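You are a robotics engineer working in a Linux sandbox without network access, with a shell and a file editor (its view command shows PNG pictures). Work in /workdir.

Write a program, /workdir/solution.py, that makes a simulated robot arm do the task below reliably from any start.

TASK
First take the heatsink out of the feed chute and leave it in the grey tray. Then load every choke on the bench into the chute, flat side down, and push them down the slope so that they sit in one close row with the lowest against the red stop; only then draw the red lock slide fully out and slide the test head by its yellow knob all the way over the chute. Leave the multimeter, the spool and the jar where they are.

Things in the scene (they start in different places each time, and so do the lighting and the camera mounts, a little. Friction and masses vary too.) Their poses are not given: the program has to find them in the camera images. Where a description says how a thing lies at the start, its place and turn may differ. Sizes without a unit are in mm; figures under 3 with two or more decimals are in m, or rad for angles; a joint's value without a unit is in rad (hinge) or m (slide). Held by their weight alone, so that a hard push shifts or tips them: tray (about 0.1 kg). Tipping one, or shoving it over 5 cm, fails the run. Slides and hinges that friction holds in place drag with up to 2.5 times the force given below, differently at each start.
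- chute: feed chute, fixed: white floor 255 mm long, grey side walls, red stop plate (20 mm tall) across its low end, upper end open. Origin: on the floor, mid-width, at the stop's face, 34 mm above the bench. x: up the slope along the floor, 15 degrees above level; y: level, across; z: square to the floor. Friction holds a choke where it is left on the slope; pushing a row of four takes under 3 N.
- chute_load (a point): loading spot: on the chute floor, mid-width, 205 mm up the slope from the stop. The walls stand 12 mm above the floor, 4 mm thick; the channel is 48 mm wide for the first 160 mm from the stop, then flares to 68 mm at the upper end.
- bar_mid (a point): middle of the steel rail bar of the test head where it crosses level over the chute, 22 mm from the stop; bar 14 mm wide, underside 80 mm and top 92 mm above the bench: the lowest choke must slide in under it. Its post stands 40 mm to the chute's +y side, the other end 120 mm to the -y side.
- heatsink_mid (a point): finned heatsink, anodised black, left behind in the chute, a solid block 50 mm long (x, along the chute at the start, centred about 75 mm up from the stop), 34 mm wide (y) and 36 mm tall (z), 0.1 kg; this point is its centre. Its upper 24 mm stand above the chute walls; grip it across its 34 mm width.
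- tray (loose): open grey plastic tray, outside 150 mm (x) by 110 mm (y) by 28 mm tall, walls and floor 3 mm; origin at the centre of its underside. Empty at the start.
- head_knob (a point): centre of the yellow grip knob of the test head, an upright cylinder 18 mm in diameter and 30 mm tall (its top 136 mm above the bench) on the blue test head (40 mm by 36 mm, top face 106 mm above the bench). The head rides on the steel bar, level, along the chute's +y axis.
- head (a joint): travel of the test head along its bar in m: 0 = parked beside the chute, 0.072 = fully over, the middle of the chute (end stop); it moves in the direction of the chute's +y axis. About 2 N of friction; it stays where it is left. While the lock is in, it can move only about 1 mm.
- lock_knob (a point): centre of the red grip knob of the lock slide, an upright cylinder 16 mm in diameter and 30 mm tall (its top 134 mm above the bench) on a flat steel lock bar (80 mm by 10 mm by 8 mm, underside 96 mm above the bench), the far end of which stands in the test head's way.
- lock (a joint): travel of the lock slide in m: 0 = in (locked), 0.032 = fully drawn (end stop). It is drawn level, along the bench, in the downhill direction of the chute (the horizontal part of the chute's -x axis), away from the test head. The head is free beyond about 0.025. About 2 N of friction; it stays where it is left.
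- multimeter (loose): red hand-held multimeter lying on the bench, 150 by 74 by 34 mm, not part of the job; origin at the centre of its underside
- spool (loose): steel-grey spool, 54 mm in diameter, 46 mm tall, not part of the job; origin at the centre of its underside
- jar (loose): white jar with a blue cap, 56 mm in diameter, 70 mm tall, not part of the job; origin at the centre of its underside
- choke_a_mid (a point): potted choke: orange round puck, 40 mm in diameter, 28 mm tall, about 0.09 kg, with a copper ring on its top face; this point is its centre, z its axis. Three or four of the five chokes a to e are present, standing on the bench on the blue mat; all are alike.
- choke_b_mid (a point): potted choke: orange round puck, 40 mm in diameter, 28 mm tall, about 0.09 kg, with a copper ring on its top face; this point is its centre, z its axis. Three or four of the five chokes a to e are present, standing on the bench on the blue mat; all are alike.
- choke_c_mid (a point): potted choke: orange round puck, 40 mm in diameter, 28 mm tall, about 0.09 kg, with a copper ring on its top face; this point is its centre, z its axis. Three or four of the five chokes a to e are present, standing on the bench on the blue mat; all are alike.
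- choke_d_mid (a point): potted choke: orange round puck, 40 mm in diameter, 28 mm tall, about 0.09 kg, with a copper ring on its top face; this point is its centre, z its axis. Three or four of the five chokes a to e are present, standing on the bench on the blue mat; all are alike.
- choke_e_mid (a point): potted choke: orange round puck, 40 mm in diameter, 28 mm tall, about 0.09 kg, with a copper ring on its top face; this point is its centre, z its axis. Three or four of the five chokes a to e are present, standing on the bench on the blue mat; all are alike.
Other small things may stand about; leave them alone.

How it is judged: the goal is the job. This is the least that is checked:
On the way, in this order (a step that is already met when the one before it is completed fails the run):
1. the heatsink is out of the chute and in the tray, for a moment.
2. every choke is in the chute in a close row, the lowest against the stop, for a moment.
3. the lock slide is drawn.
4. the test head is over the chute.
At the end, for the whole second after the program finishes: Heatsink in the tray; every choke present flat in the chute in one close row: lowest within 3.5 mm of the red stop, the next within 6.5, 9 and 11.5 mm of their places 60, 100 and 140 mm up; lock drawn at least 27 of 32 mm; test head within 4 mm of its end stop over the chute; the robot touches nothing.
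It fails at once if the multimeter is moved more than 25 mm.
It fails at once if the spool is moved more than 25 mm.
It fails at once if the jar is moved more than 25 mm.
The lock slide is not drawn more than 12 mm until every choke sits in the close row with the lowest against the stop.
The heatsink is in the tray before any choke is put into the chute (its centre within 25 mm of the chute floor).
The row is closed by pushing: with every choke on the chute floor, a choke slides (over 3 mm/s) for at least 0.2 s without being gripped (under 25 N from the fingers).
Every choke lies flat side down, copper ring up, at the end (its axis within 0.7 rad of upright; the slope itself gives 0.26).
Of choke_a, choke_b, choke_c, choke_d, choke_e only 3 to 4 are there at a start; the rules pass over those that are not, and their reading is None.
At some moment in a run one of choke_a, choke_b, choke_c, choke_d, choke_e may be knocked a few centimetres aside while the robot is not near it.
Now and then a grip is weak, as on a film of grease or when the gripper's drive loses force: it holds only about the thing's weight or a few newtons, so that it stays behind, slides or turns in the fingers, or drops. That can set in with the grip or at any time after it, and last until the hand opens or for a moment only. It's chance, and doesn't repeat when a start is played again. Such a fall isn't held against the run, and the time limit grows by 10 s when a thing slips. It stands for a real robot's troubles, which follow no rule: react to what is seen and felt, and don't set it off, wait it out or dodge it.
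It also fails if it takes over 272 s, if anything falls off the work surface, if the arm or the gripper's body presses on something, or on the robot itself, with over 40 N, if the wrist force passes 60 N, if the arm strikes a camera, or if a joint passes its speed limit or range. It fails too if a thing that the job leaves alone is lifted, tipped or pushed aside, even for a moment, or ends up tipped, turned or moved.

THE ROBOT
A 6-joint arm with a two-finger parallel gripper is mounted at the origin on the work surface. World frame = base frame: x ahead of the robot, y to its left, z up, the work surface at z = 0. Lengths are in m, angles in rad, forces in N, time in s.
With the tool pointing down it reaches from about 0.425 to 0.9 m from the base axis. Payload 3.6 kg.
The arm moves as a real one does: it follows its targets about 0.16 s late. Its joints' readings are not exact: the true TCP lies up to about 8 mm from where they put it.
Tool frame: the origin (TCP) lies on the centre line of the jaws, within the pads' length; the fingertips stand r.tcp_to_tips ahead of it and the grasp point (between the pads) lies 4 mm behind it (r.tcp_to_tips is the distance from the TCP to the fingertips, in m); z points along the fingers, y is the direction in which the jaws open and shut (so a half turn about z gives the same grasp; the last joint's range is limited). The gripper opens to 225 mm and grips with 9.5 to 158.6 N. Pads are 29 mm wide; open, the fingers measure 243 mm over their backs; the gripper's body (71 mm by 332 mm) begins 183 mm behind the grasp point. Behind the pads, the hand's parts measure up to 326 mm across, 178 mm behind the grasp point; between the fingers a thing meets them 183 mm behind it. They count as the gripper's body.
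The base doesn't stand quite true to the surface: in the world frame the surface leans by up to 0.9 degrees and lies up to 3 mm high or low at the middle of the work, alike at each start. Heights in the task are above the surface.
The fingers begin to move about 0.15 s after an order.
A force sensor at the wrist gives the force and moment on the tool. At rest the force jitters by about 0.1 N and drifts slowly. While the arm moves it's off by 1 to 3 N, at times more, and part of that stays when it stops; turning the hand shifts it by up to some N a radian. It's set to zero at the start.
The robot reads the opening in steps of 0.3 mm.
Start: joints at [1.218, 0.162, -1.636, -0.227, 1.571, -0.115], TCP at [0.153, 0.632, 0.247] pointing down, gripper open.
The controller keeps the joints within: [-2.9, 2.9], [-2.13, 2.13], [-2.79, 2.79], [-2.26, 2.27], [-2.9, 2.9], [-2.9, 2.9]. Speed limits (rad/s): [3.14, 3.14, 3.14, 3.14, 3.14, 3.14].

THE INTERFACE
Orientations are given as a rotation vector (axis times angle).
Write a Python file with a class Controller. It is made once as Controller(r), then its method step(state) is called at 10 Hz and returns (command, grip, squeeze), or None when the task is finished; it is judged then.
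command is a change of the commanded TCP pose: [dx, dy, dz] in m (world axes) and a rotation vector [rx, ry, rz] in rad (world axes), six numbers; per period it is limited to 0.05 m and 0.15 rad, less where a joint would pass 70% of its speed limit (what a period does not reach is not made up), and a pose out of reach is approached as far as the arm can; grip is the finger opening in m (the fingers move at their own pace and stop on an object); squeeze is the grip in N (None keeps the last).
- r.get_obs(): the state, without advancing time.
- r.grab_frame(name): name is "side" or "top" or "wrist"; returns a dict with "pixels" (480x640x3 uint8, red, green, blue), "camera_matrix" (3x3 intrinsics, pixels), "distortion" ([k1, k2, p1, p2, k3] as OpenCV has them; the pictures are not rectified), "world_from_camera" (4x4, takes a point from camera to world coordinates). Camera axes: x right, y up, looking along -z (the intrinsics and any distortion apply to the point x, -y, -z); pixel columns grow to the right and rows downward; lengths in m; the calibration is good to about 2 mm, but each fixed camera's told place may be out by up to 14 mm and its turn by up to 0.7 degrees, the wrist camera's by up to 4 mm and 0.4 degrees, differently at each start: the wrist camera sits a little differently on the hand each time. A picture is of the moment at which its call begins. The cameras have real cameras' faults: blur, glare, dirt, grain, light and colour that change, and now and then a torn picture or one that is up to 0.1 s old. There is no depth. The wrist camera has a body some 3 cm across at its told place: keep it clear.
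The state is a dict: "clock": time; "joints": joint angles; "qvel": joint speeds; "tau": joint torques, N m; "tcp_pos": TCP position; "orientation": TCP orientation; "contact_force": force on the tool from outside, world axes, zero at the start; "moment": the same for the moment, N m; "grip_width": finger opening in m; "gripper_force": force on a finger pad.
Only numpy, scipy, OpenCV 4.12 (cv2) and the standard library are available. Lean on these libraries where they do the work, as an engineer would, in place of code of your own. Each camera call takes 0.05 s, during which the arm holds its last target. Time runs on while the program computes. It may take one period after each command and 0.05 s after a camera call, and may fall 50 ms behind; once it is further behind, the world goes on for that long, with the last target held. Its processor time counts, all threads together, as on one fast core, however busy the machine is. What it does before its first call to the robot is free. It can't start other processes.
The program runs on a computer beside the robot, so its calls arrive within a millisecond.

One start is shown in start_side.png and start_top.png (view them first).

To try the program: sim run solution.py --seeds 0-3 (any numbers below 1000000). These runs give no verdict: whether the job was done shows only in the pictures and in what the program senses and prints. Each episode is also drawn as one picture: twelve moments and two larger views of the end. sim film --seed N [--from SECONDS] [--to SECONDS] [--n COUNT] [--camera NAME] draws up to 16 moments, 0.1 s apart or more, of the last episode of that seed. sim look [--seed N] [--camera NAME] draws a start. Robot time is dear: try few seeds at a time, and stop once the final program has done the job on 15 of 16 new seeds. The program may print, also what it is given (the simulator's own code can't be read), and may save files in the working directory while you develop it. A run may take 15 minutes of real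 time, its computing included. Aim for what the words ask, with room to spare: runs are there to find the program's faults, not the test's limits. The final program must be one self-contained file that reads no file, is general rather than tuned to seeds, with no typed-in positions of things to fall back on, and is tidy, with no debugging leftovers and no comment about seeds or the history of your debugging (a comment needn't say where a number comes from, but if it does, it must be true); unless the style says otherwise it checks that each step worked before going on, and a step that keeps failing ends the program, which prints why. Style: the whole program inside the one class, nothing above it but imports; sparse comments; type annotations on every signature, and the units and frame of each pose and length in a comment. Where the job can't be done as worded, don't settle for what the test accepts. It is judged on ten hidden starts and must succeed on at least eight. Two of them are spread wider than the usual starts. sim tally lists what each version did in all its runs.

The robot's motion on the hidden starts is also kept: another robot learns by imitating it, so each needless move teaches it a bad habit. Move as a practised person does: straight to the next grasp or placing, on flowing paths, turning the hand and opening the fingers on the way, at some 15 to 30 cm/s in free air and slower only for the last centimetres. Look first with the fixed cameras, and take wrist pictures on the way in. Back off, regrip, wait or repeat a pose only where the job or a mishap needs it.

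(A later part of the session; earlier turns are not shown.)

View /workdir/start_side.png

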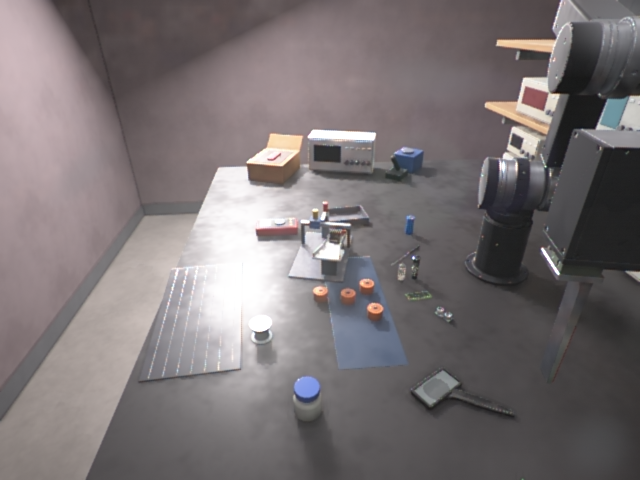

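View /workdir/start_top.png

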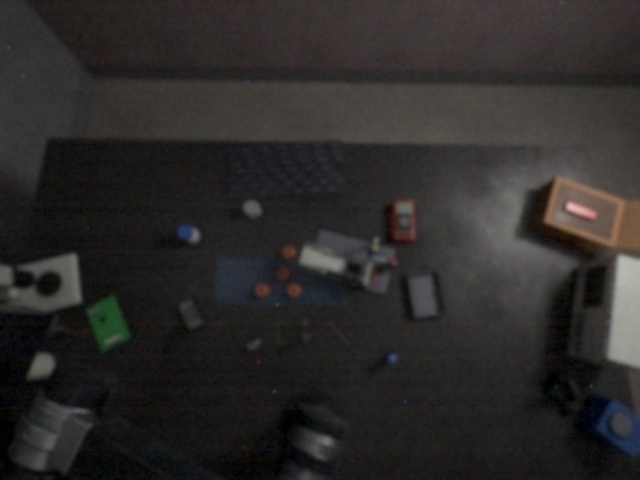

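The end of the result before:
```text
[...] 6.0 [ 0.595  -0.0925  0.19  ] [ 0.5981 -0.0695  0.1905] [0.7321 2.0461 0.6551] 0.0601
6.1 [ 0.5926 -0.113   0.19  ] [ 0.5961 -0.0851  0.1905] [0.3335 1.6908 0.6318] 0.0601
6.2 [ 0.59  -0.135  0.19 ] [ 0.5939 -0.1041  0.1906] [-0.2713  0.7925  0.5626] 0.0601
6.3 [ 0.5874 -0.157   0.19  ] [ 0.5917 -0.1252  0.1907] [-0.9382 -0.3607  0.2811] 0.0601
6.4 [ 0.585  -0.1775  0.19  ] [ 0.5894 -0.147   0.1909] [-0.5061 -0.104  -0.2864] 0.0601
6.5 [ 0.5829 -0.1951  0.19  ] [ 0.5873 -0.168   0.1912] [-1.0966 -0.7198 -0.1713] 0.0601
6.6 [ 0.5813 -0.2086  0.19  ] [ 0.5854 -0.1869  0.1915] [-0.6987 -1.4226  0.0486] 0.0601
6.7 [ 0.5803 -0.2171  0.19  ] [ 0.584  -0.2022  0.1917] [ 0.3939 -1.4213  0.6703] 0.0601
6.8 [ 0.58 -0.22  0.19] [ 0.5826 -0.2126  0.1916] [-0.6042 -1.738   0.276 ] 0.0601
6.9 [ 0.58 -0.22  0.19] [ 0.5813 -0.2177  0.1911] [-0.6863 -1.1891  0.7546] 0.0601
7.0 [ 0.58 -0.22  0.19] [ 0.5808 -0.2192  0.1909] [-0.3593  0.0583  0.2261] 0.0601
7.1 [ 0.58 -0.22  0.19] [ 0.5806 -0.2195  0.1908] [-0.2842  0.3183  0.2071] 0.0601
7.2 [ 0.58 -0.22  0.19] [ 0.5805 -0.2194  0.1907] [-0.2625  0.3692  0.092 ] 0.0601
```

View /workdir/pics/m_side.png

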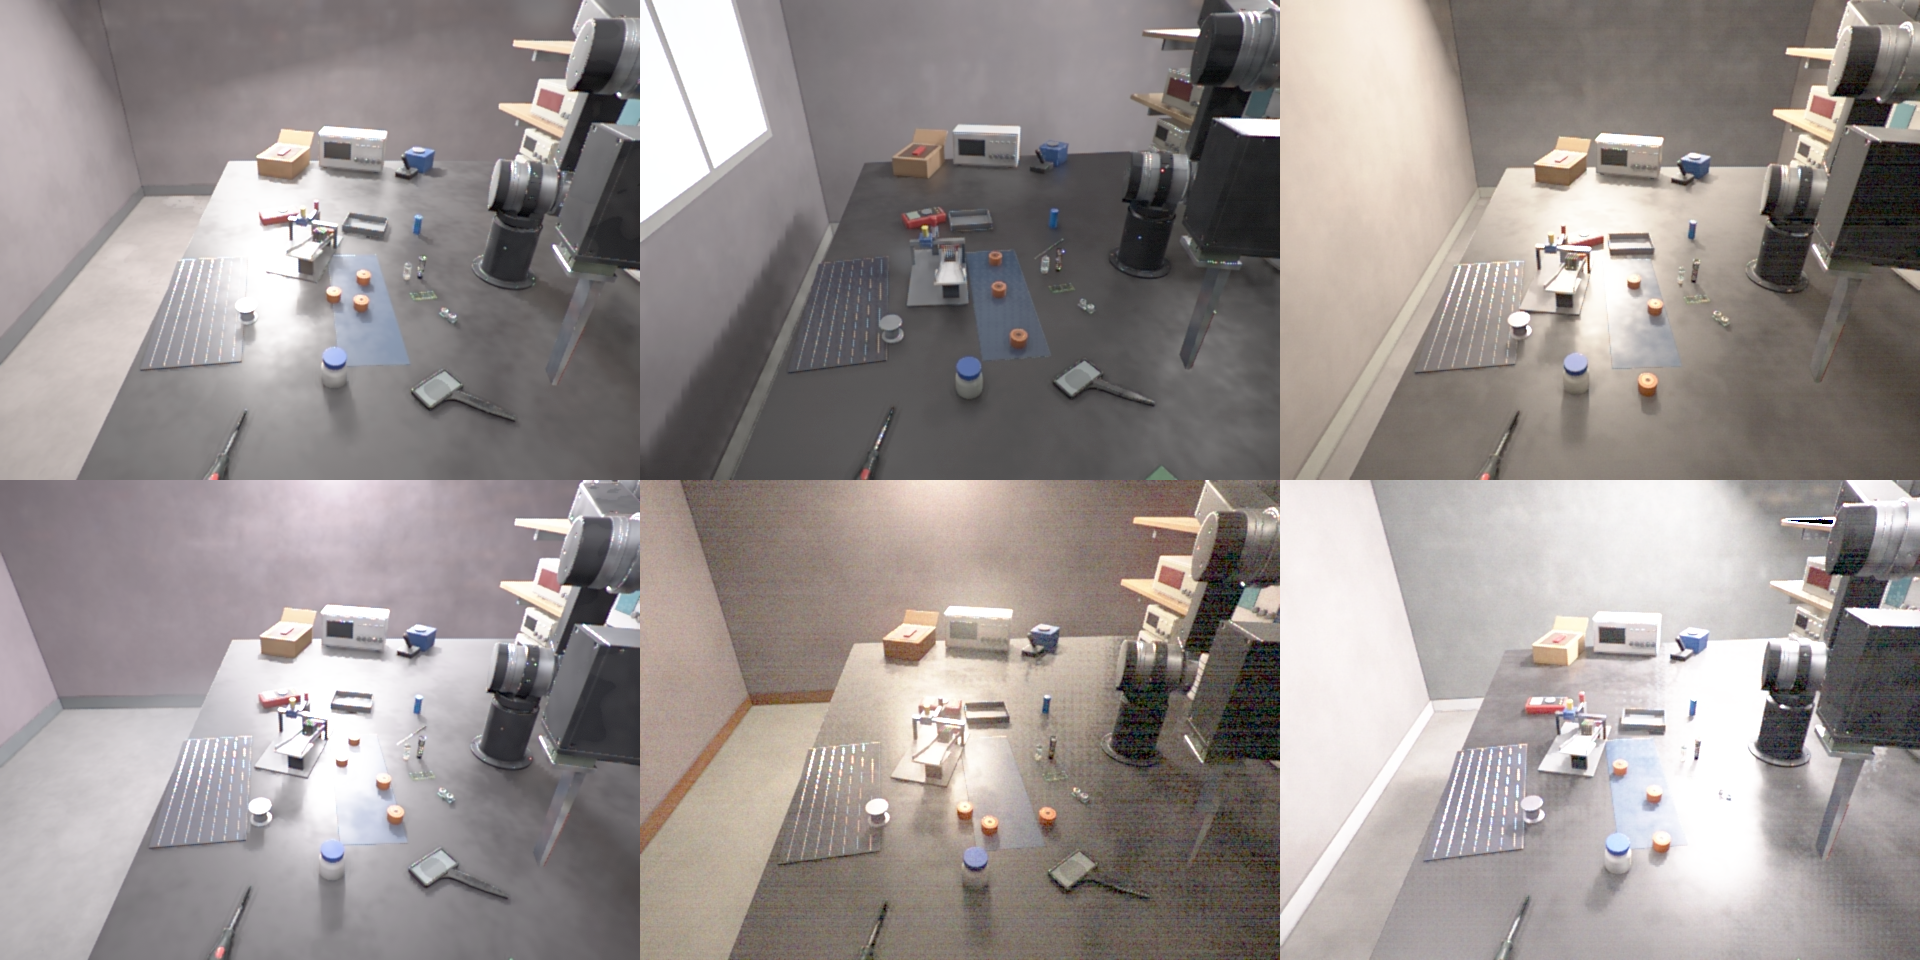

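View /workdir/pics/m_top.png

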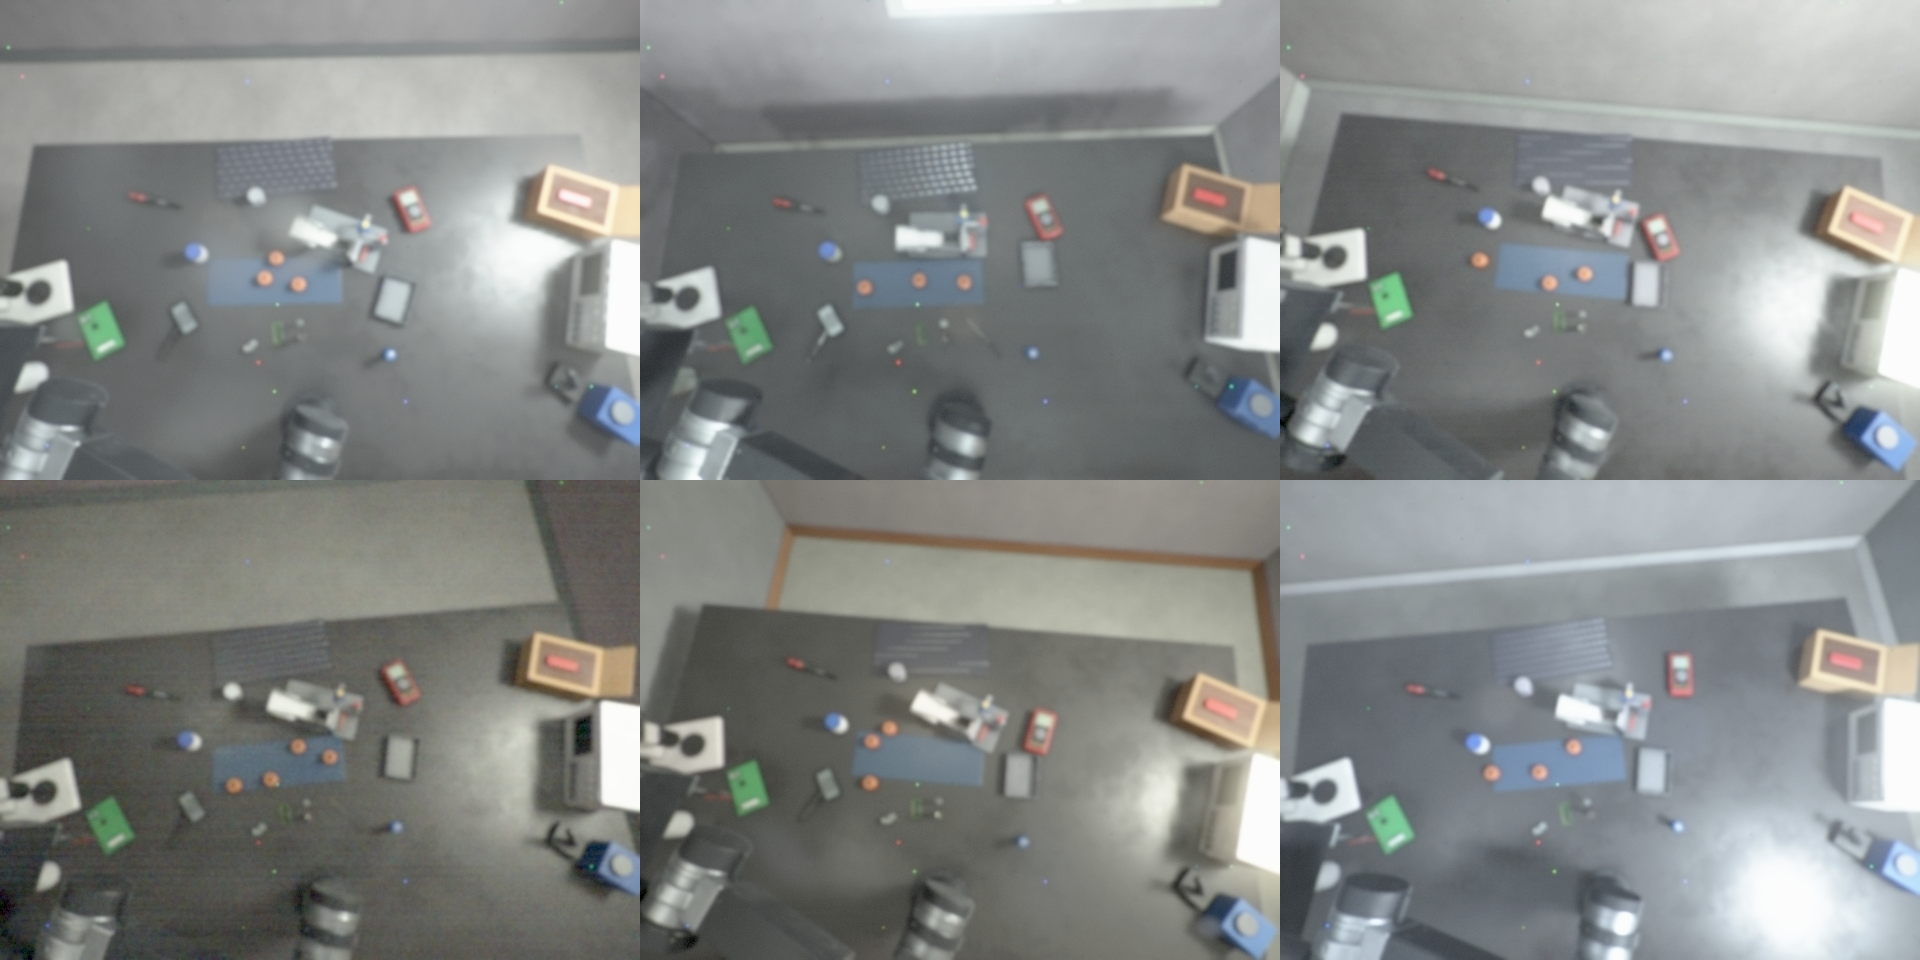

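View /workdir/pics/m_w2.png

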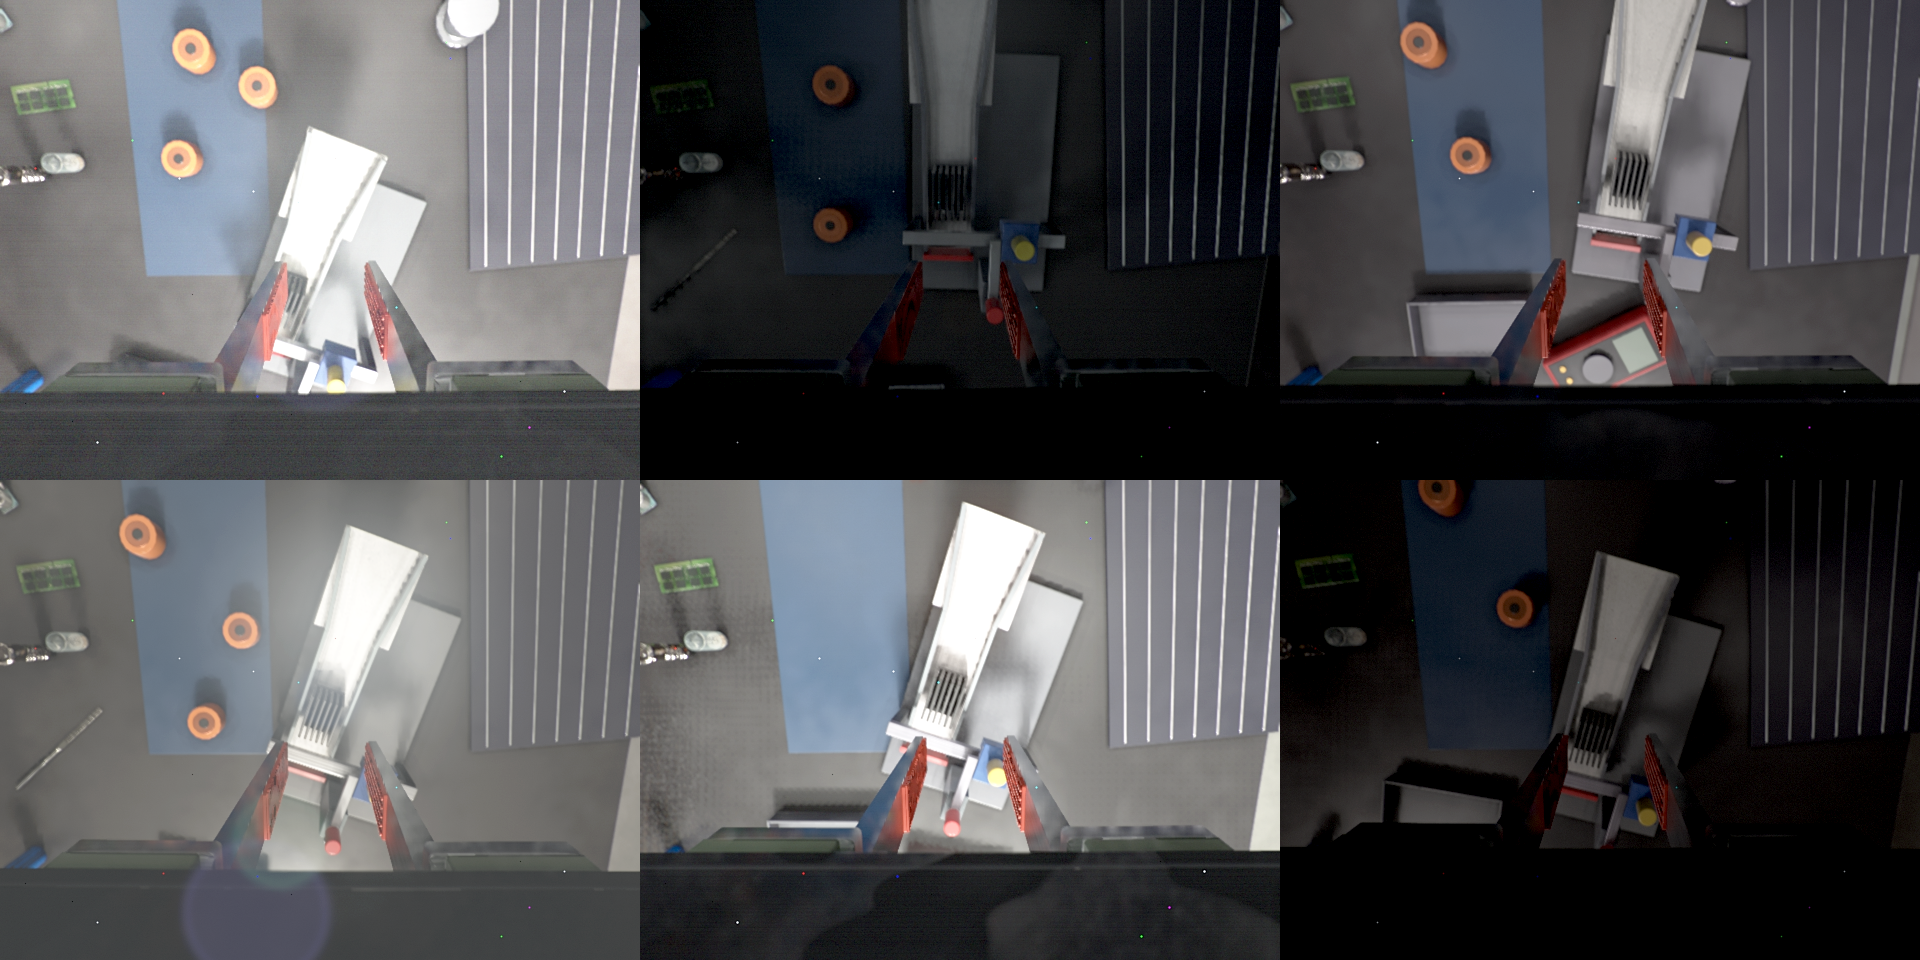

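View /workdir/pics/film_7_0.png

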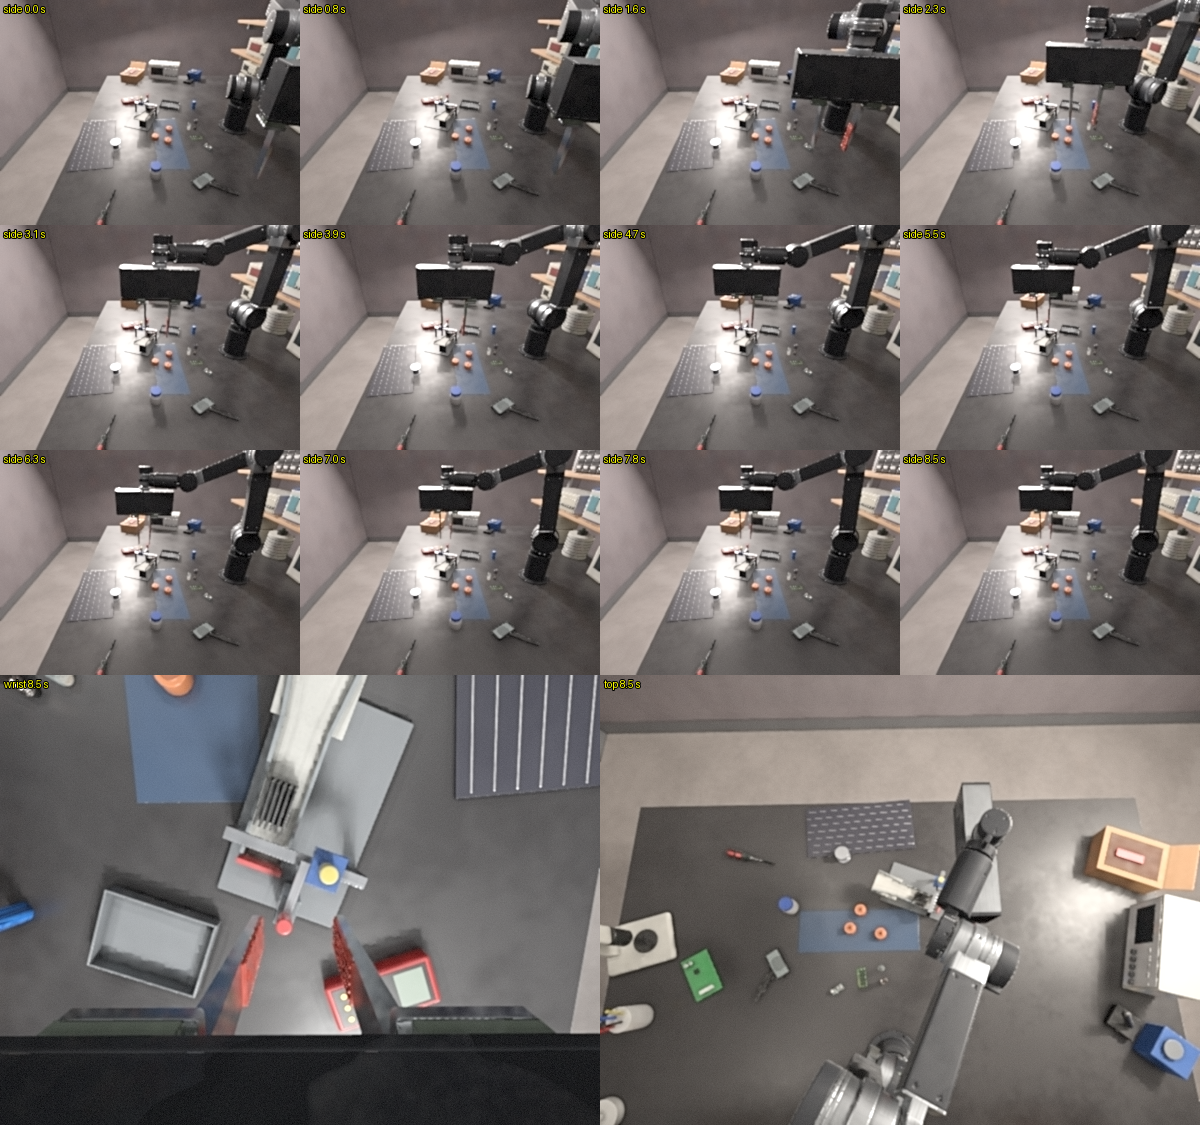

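```bash
cd /workdir; cat > dev/common.py <<'E'
import pickle,glob,cv2,numpy as np
from scipy.spatial.transform import Rotation as R
np.set_printoptions(precision=4,suppress=True,linewidth=170)
def load(): return [pickle.load(open(f,'rb'))[0] for f in sorted(glob.glob('/workdir/data/p_*.pkl'))]
def norm(im,g=.7):
    im=im.astype(np.float32); hi=np.percentile(im,99.5); return (255*np.clip(im/hi,0,1)**g).astype(np.uint8)[...,::-1].copy()
def proj(f,P):
    T=np.linalg.inv(f['world_from_camera']); c=(np.asarray(P,float).reshape(-1,3)@T[:3,:3].T+T[:3,3])*[1,-1,-1]
    return cv2.projectPoints(c,np.zeros(3),np.zeros(3),f['camera_matrix'],np.array(f['distortion']))[0][:,0]
def back(f,uv,z):
    n=cv2.undistortPoints(np.array(uv,float).reshape(-1,1,2),f['camera_matrix'],np.array(f['distortion']))[:,0]
    T=f['world_from_camera']; d=np.c_[n[:,0],-n[:,1],-np.ones(len(n))]@T[:3,:3].T
    return T[:3,3]+d*((z-T[2,3])/d[:,2])[:,None]
E
cat > dev/a.py <<'E'
from common import *
D=load()
for d in D:
  for f in d[2::3]:
    st=f['st']; T=np.eye(4);T[:3,:3]=R.from_rotvec(st['orientation']).as_matrix();T[:3,3]=st['tcp_pos']
    M=np.linalg.inv(T)@f['world_from_camera']; print(f['name'],M[:3,3],R.from_matrix(M[:3,:3]).as_rotvec(),f['pixels'].mean(), np.percentile(f['pixels'],99))
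  print(d[2]['camera_matrix'].ravel(),d[2]['distortion'])
cv2.imwrite('pics/a.png',cv2.resize(norm(D[2][-2]['pixels'])[0:400,200:560],None,fx=3.5,fy=3.5,interpolation=cv2.INTER_CUBIC))
ims=[norm(d[-1]['pixels']) for d in D]
cv2.imwrite('pics/m_w3.png',np.vstack([np.hstack(ims[:3]),np.hstack(ims[3:6])]))
ims=[norm(d[-4]['pixels']) for d in D]
cv2.imwrite('pics/m_w1.png',np.vstack([np.hstack(ims[:3]),np.hstack(ims[3:6])]))
ims=[cv2.resize(norm(d[1]['pixels'],1)[170:330,170:470],None,fx=3,fy=3,interpolation=cv2.INTER_CUBIC) for d in D]
cv2.imwrite('pics/m_top.png',np.vstack([np.hstack(ims[:2]),np.hstack(ims[2:4]),np.hstack(ims[4:6])]))
E
python3 dev/a.py
```

View /workdir/pics/a.png

View /workdir/pics/m_w3.png

View /workdir/pics/m_top.png

View /workdir/pics/m_w1.png

```text
wrist [ 0.092   0.0033 -0.2856] [2.1033 2.1025 0.2367] 120.69869140625 255.0
wrist [ 0.092   0.0033 -0.2856] [2.1033 2.1025 0.2367] 120.62581705729167 255.0
wrist [ 0.092   0.0033 -0.2856] [2.1032 2.1026 0.2367] 122.94596137152777 247.0
wrist [ 0.092   0.0033 -0.2856] [2.1033 2.1025 0.2367] 113.51456380208333 255.0
[392.68   0.   327.41   0.   392.18 243.48   0.     0.     1.  ] [-0.0549  0.0611 -0.      0.001  -0.0206]
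wrist [ 0.092   0.0033 -0.2856] [2.1032 2.1025 0.2367] 7.510047743055556 67.0
wrist [ 0.092   0.0033 -0.2856] [2.1033 2.1025 0.2367] 7.562998046875 67.0
wrist [ 0.092   0.0033 -0.2856] [2.1033 2.1025 0.2367] 6.237932942708333 41.0
wrist [ 0.092   0.0033 -0.2856] [2.1033 2.1026 0.2367] 8.094879557291666 67.0
[392.68   0.   327.41   0.   392.18 243.48   0.     0.     1.  ] [-0.0549  0.0611 -0.      0.001  -0.0206]
wrist [ 0.092   0.0033 -0.2856] [2.1033 2.1025 0.2367] 43.38123480902778 175.0
wrist [ 0.092   0.0033 -0.2856] [2.1033 2.1025 0.2367] 43.37958984375 175.0
wrist [ 0.092   0.0033 -0.2856] [2.1033 2.1025 0.2367] 41.941495225694446 124.0
wrist [ 0.092   0.0033 -0.2856] [2.1033 2.1025 0.2367] 44.6819921875 171.0
[392.68   0.   327.41   0.   392.18 243.48   0.     0.     1.  ] [-0.0549  0.0611 -0.      0.001  -0.0206]
wrist [ 0.092   0.0033 -0.2856] [2.1033 2.1025 0.2367] 99.49125651041666 255.0
wrist [ 0.092   0.0033 -0.2856] [2.1033 2.1025 0.2367] 99.49171223958334 255.0
wrist [ 0.092   0.0033 -0.2856] [2.1033 2.1026 0.2366] 91.20524522569444 197.0
wrist [ 0.092   0.0033 -0.2856] [2.1033 2.1026 0.2367] 86.52773763020834 251.0
[392.68   0.   327.41   0.   392.18 243.48   0.     0.     1.  ] [-0.0549  0.0611 -0.      0.001  -0.0206]
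wrist [ 0.092   0.0033 -0.2856] [2.1032 2.1026 0.2367] 93.77846028645833 255.0
wrist [ 0.092   0.0033 -0.2856] [2.1033 2.1025 0.2367] 93.75498155381945 255.0
wrist [ 0.092   0.0033 -0.2856] [2.1033 2.1025 0.2367] 92.59032443576389 232.0
wrist [ 0.092   0.0033 -0.2856] [2.1033 2.1026 0.2367] 93.44613715277778 255.0
[392.68   0.   327.41   0.   392.18 243.48   0.     0.     1.  ] [-0.0549  0.0611 -0.      0.001  -0.0206]
wrist [ 0.092   0.0033 -0.2856] [2.1033 2.1025 0.2367] 7.8612684461805555 71.0
wrist [ 0.092   0.0033 -0.2856] [2.1033 2.1026 0.2367] 7.884143880208334 71.0
wrist [ 0.092   0.0033 -0.2856] [2.1033 2.1025 0.2367] 7.025443793402777 47.0
wrist [ 0.092   0.0033 -0.2856] [2.1033 2.1025 0.2367] 7.211983506944445 72.0
[392.68   0.   327.41   0.   392.18 243.48   0.     0.     1.  ] [-0.0549  0.0611 -0.      0.001  -0.0206]
```

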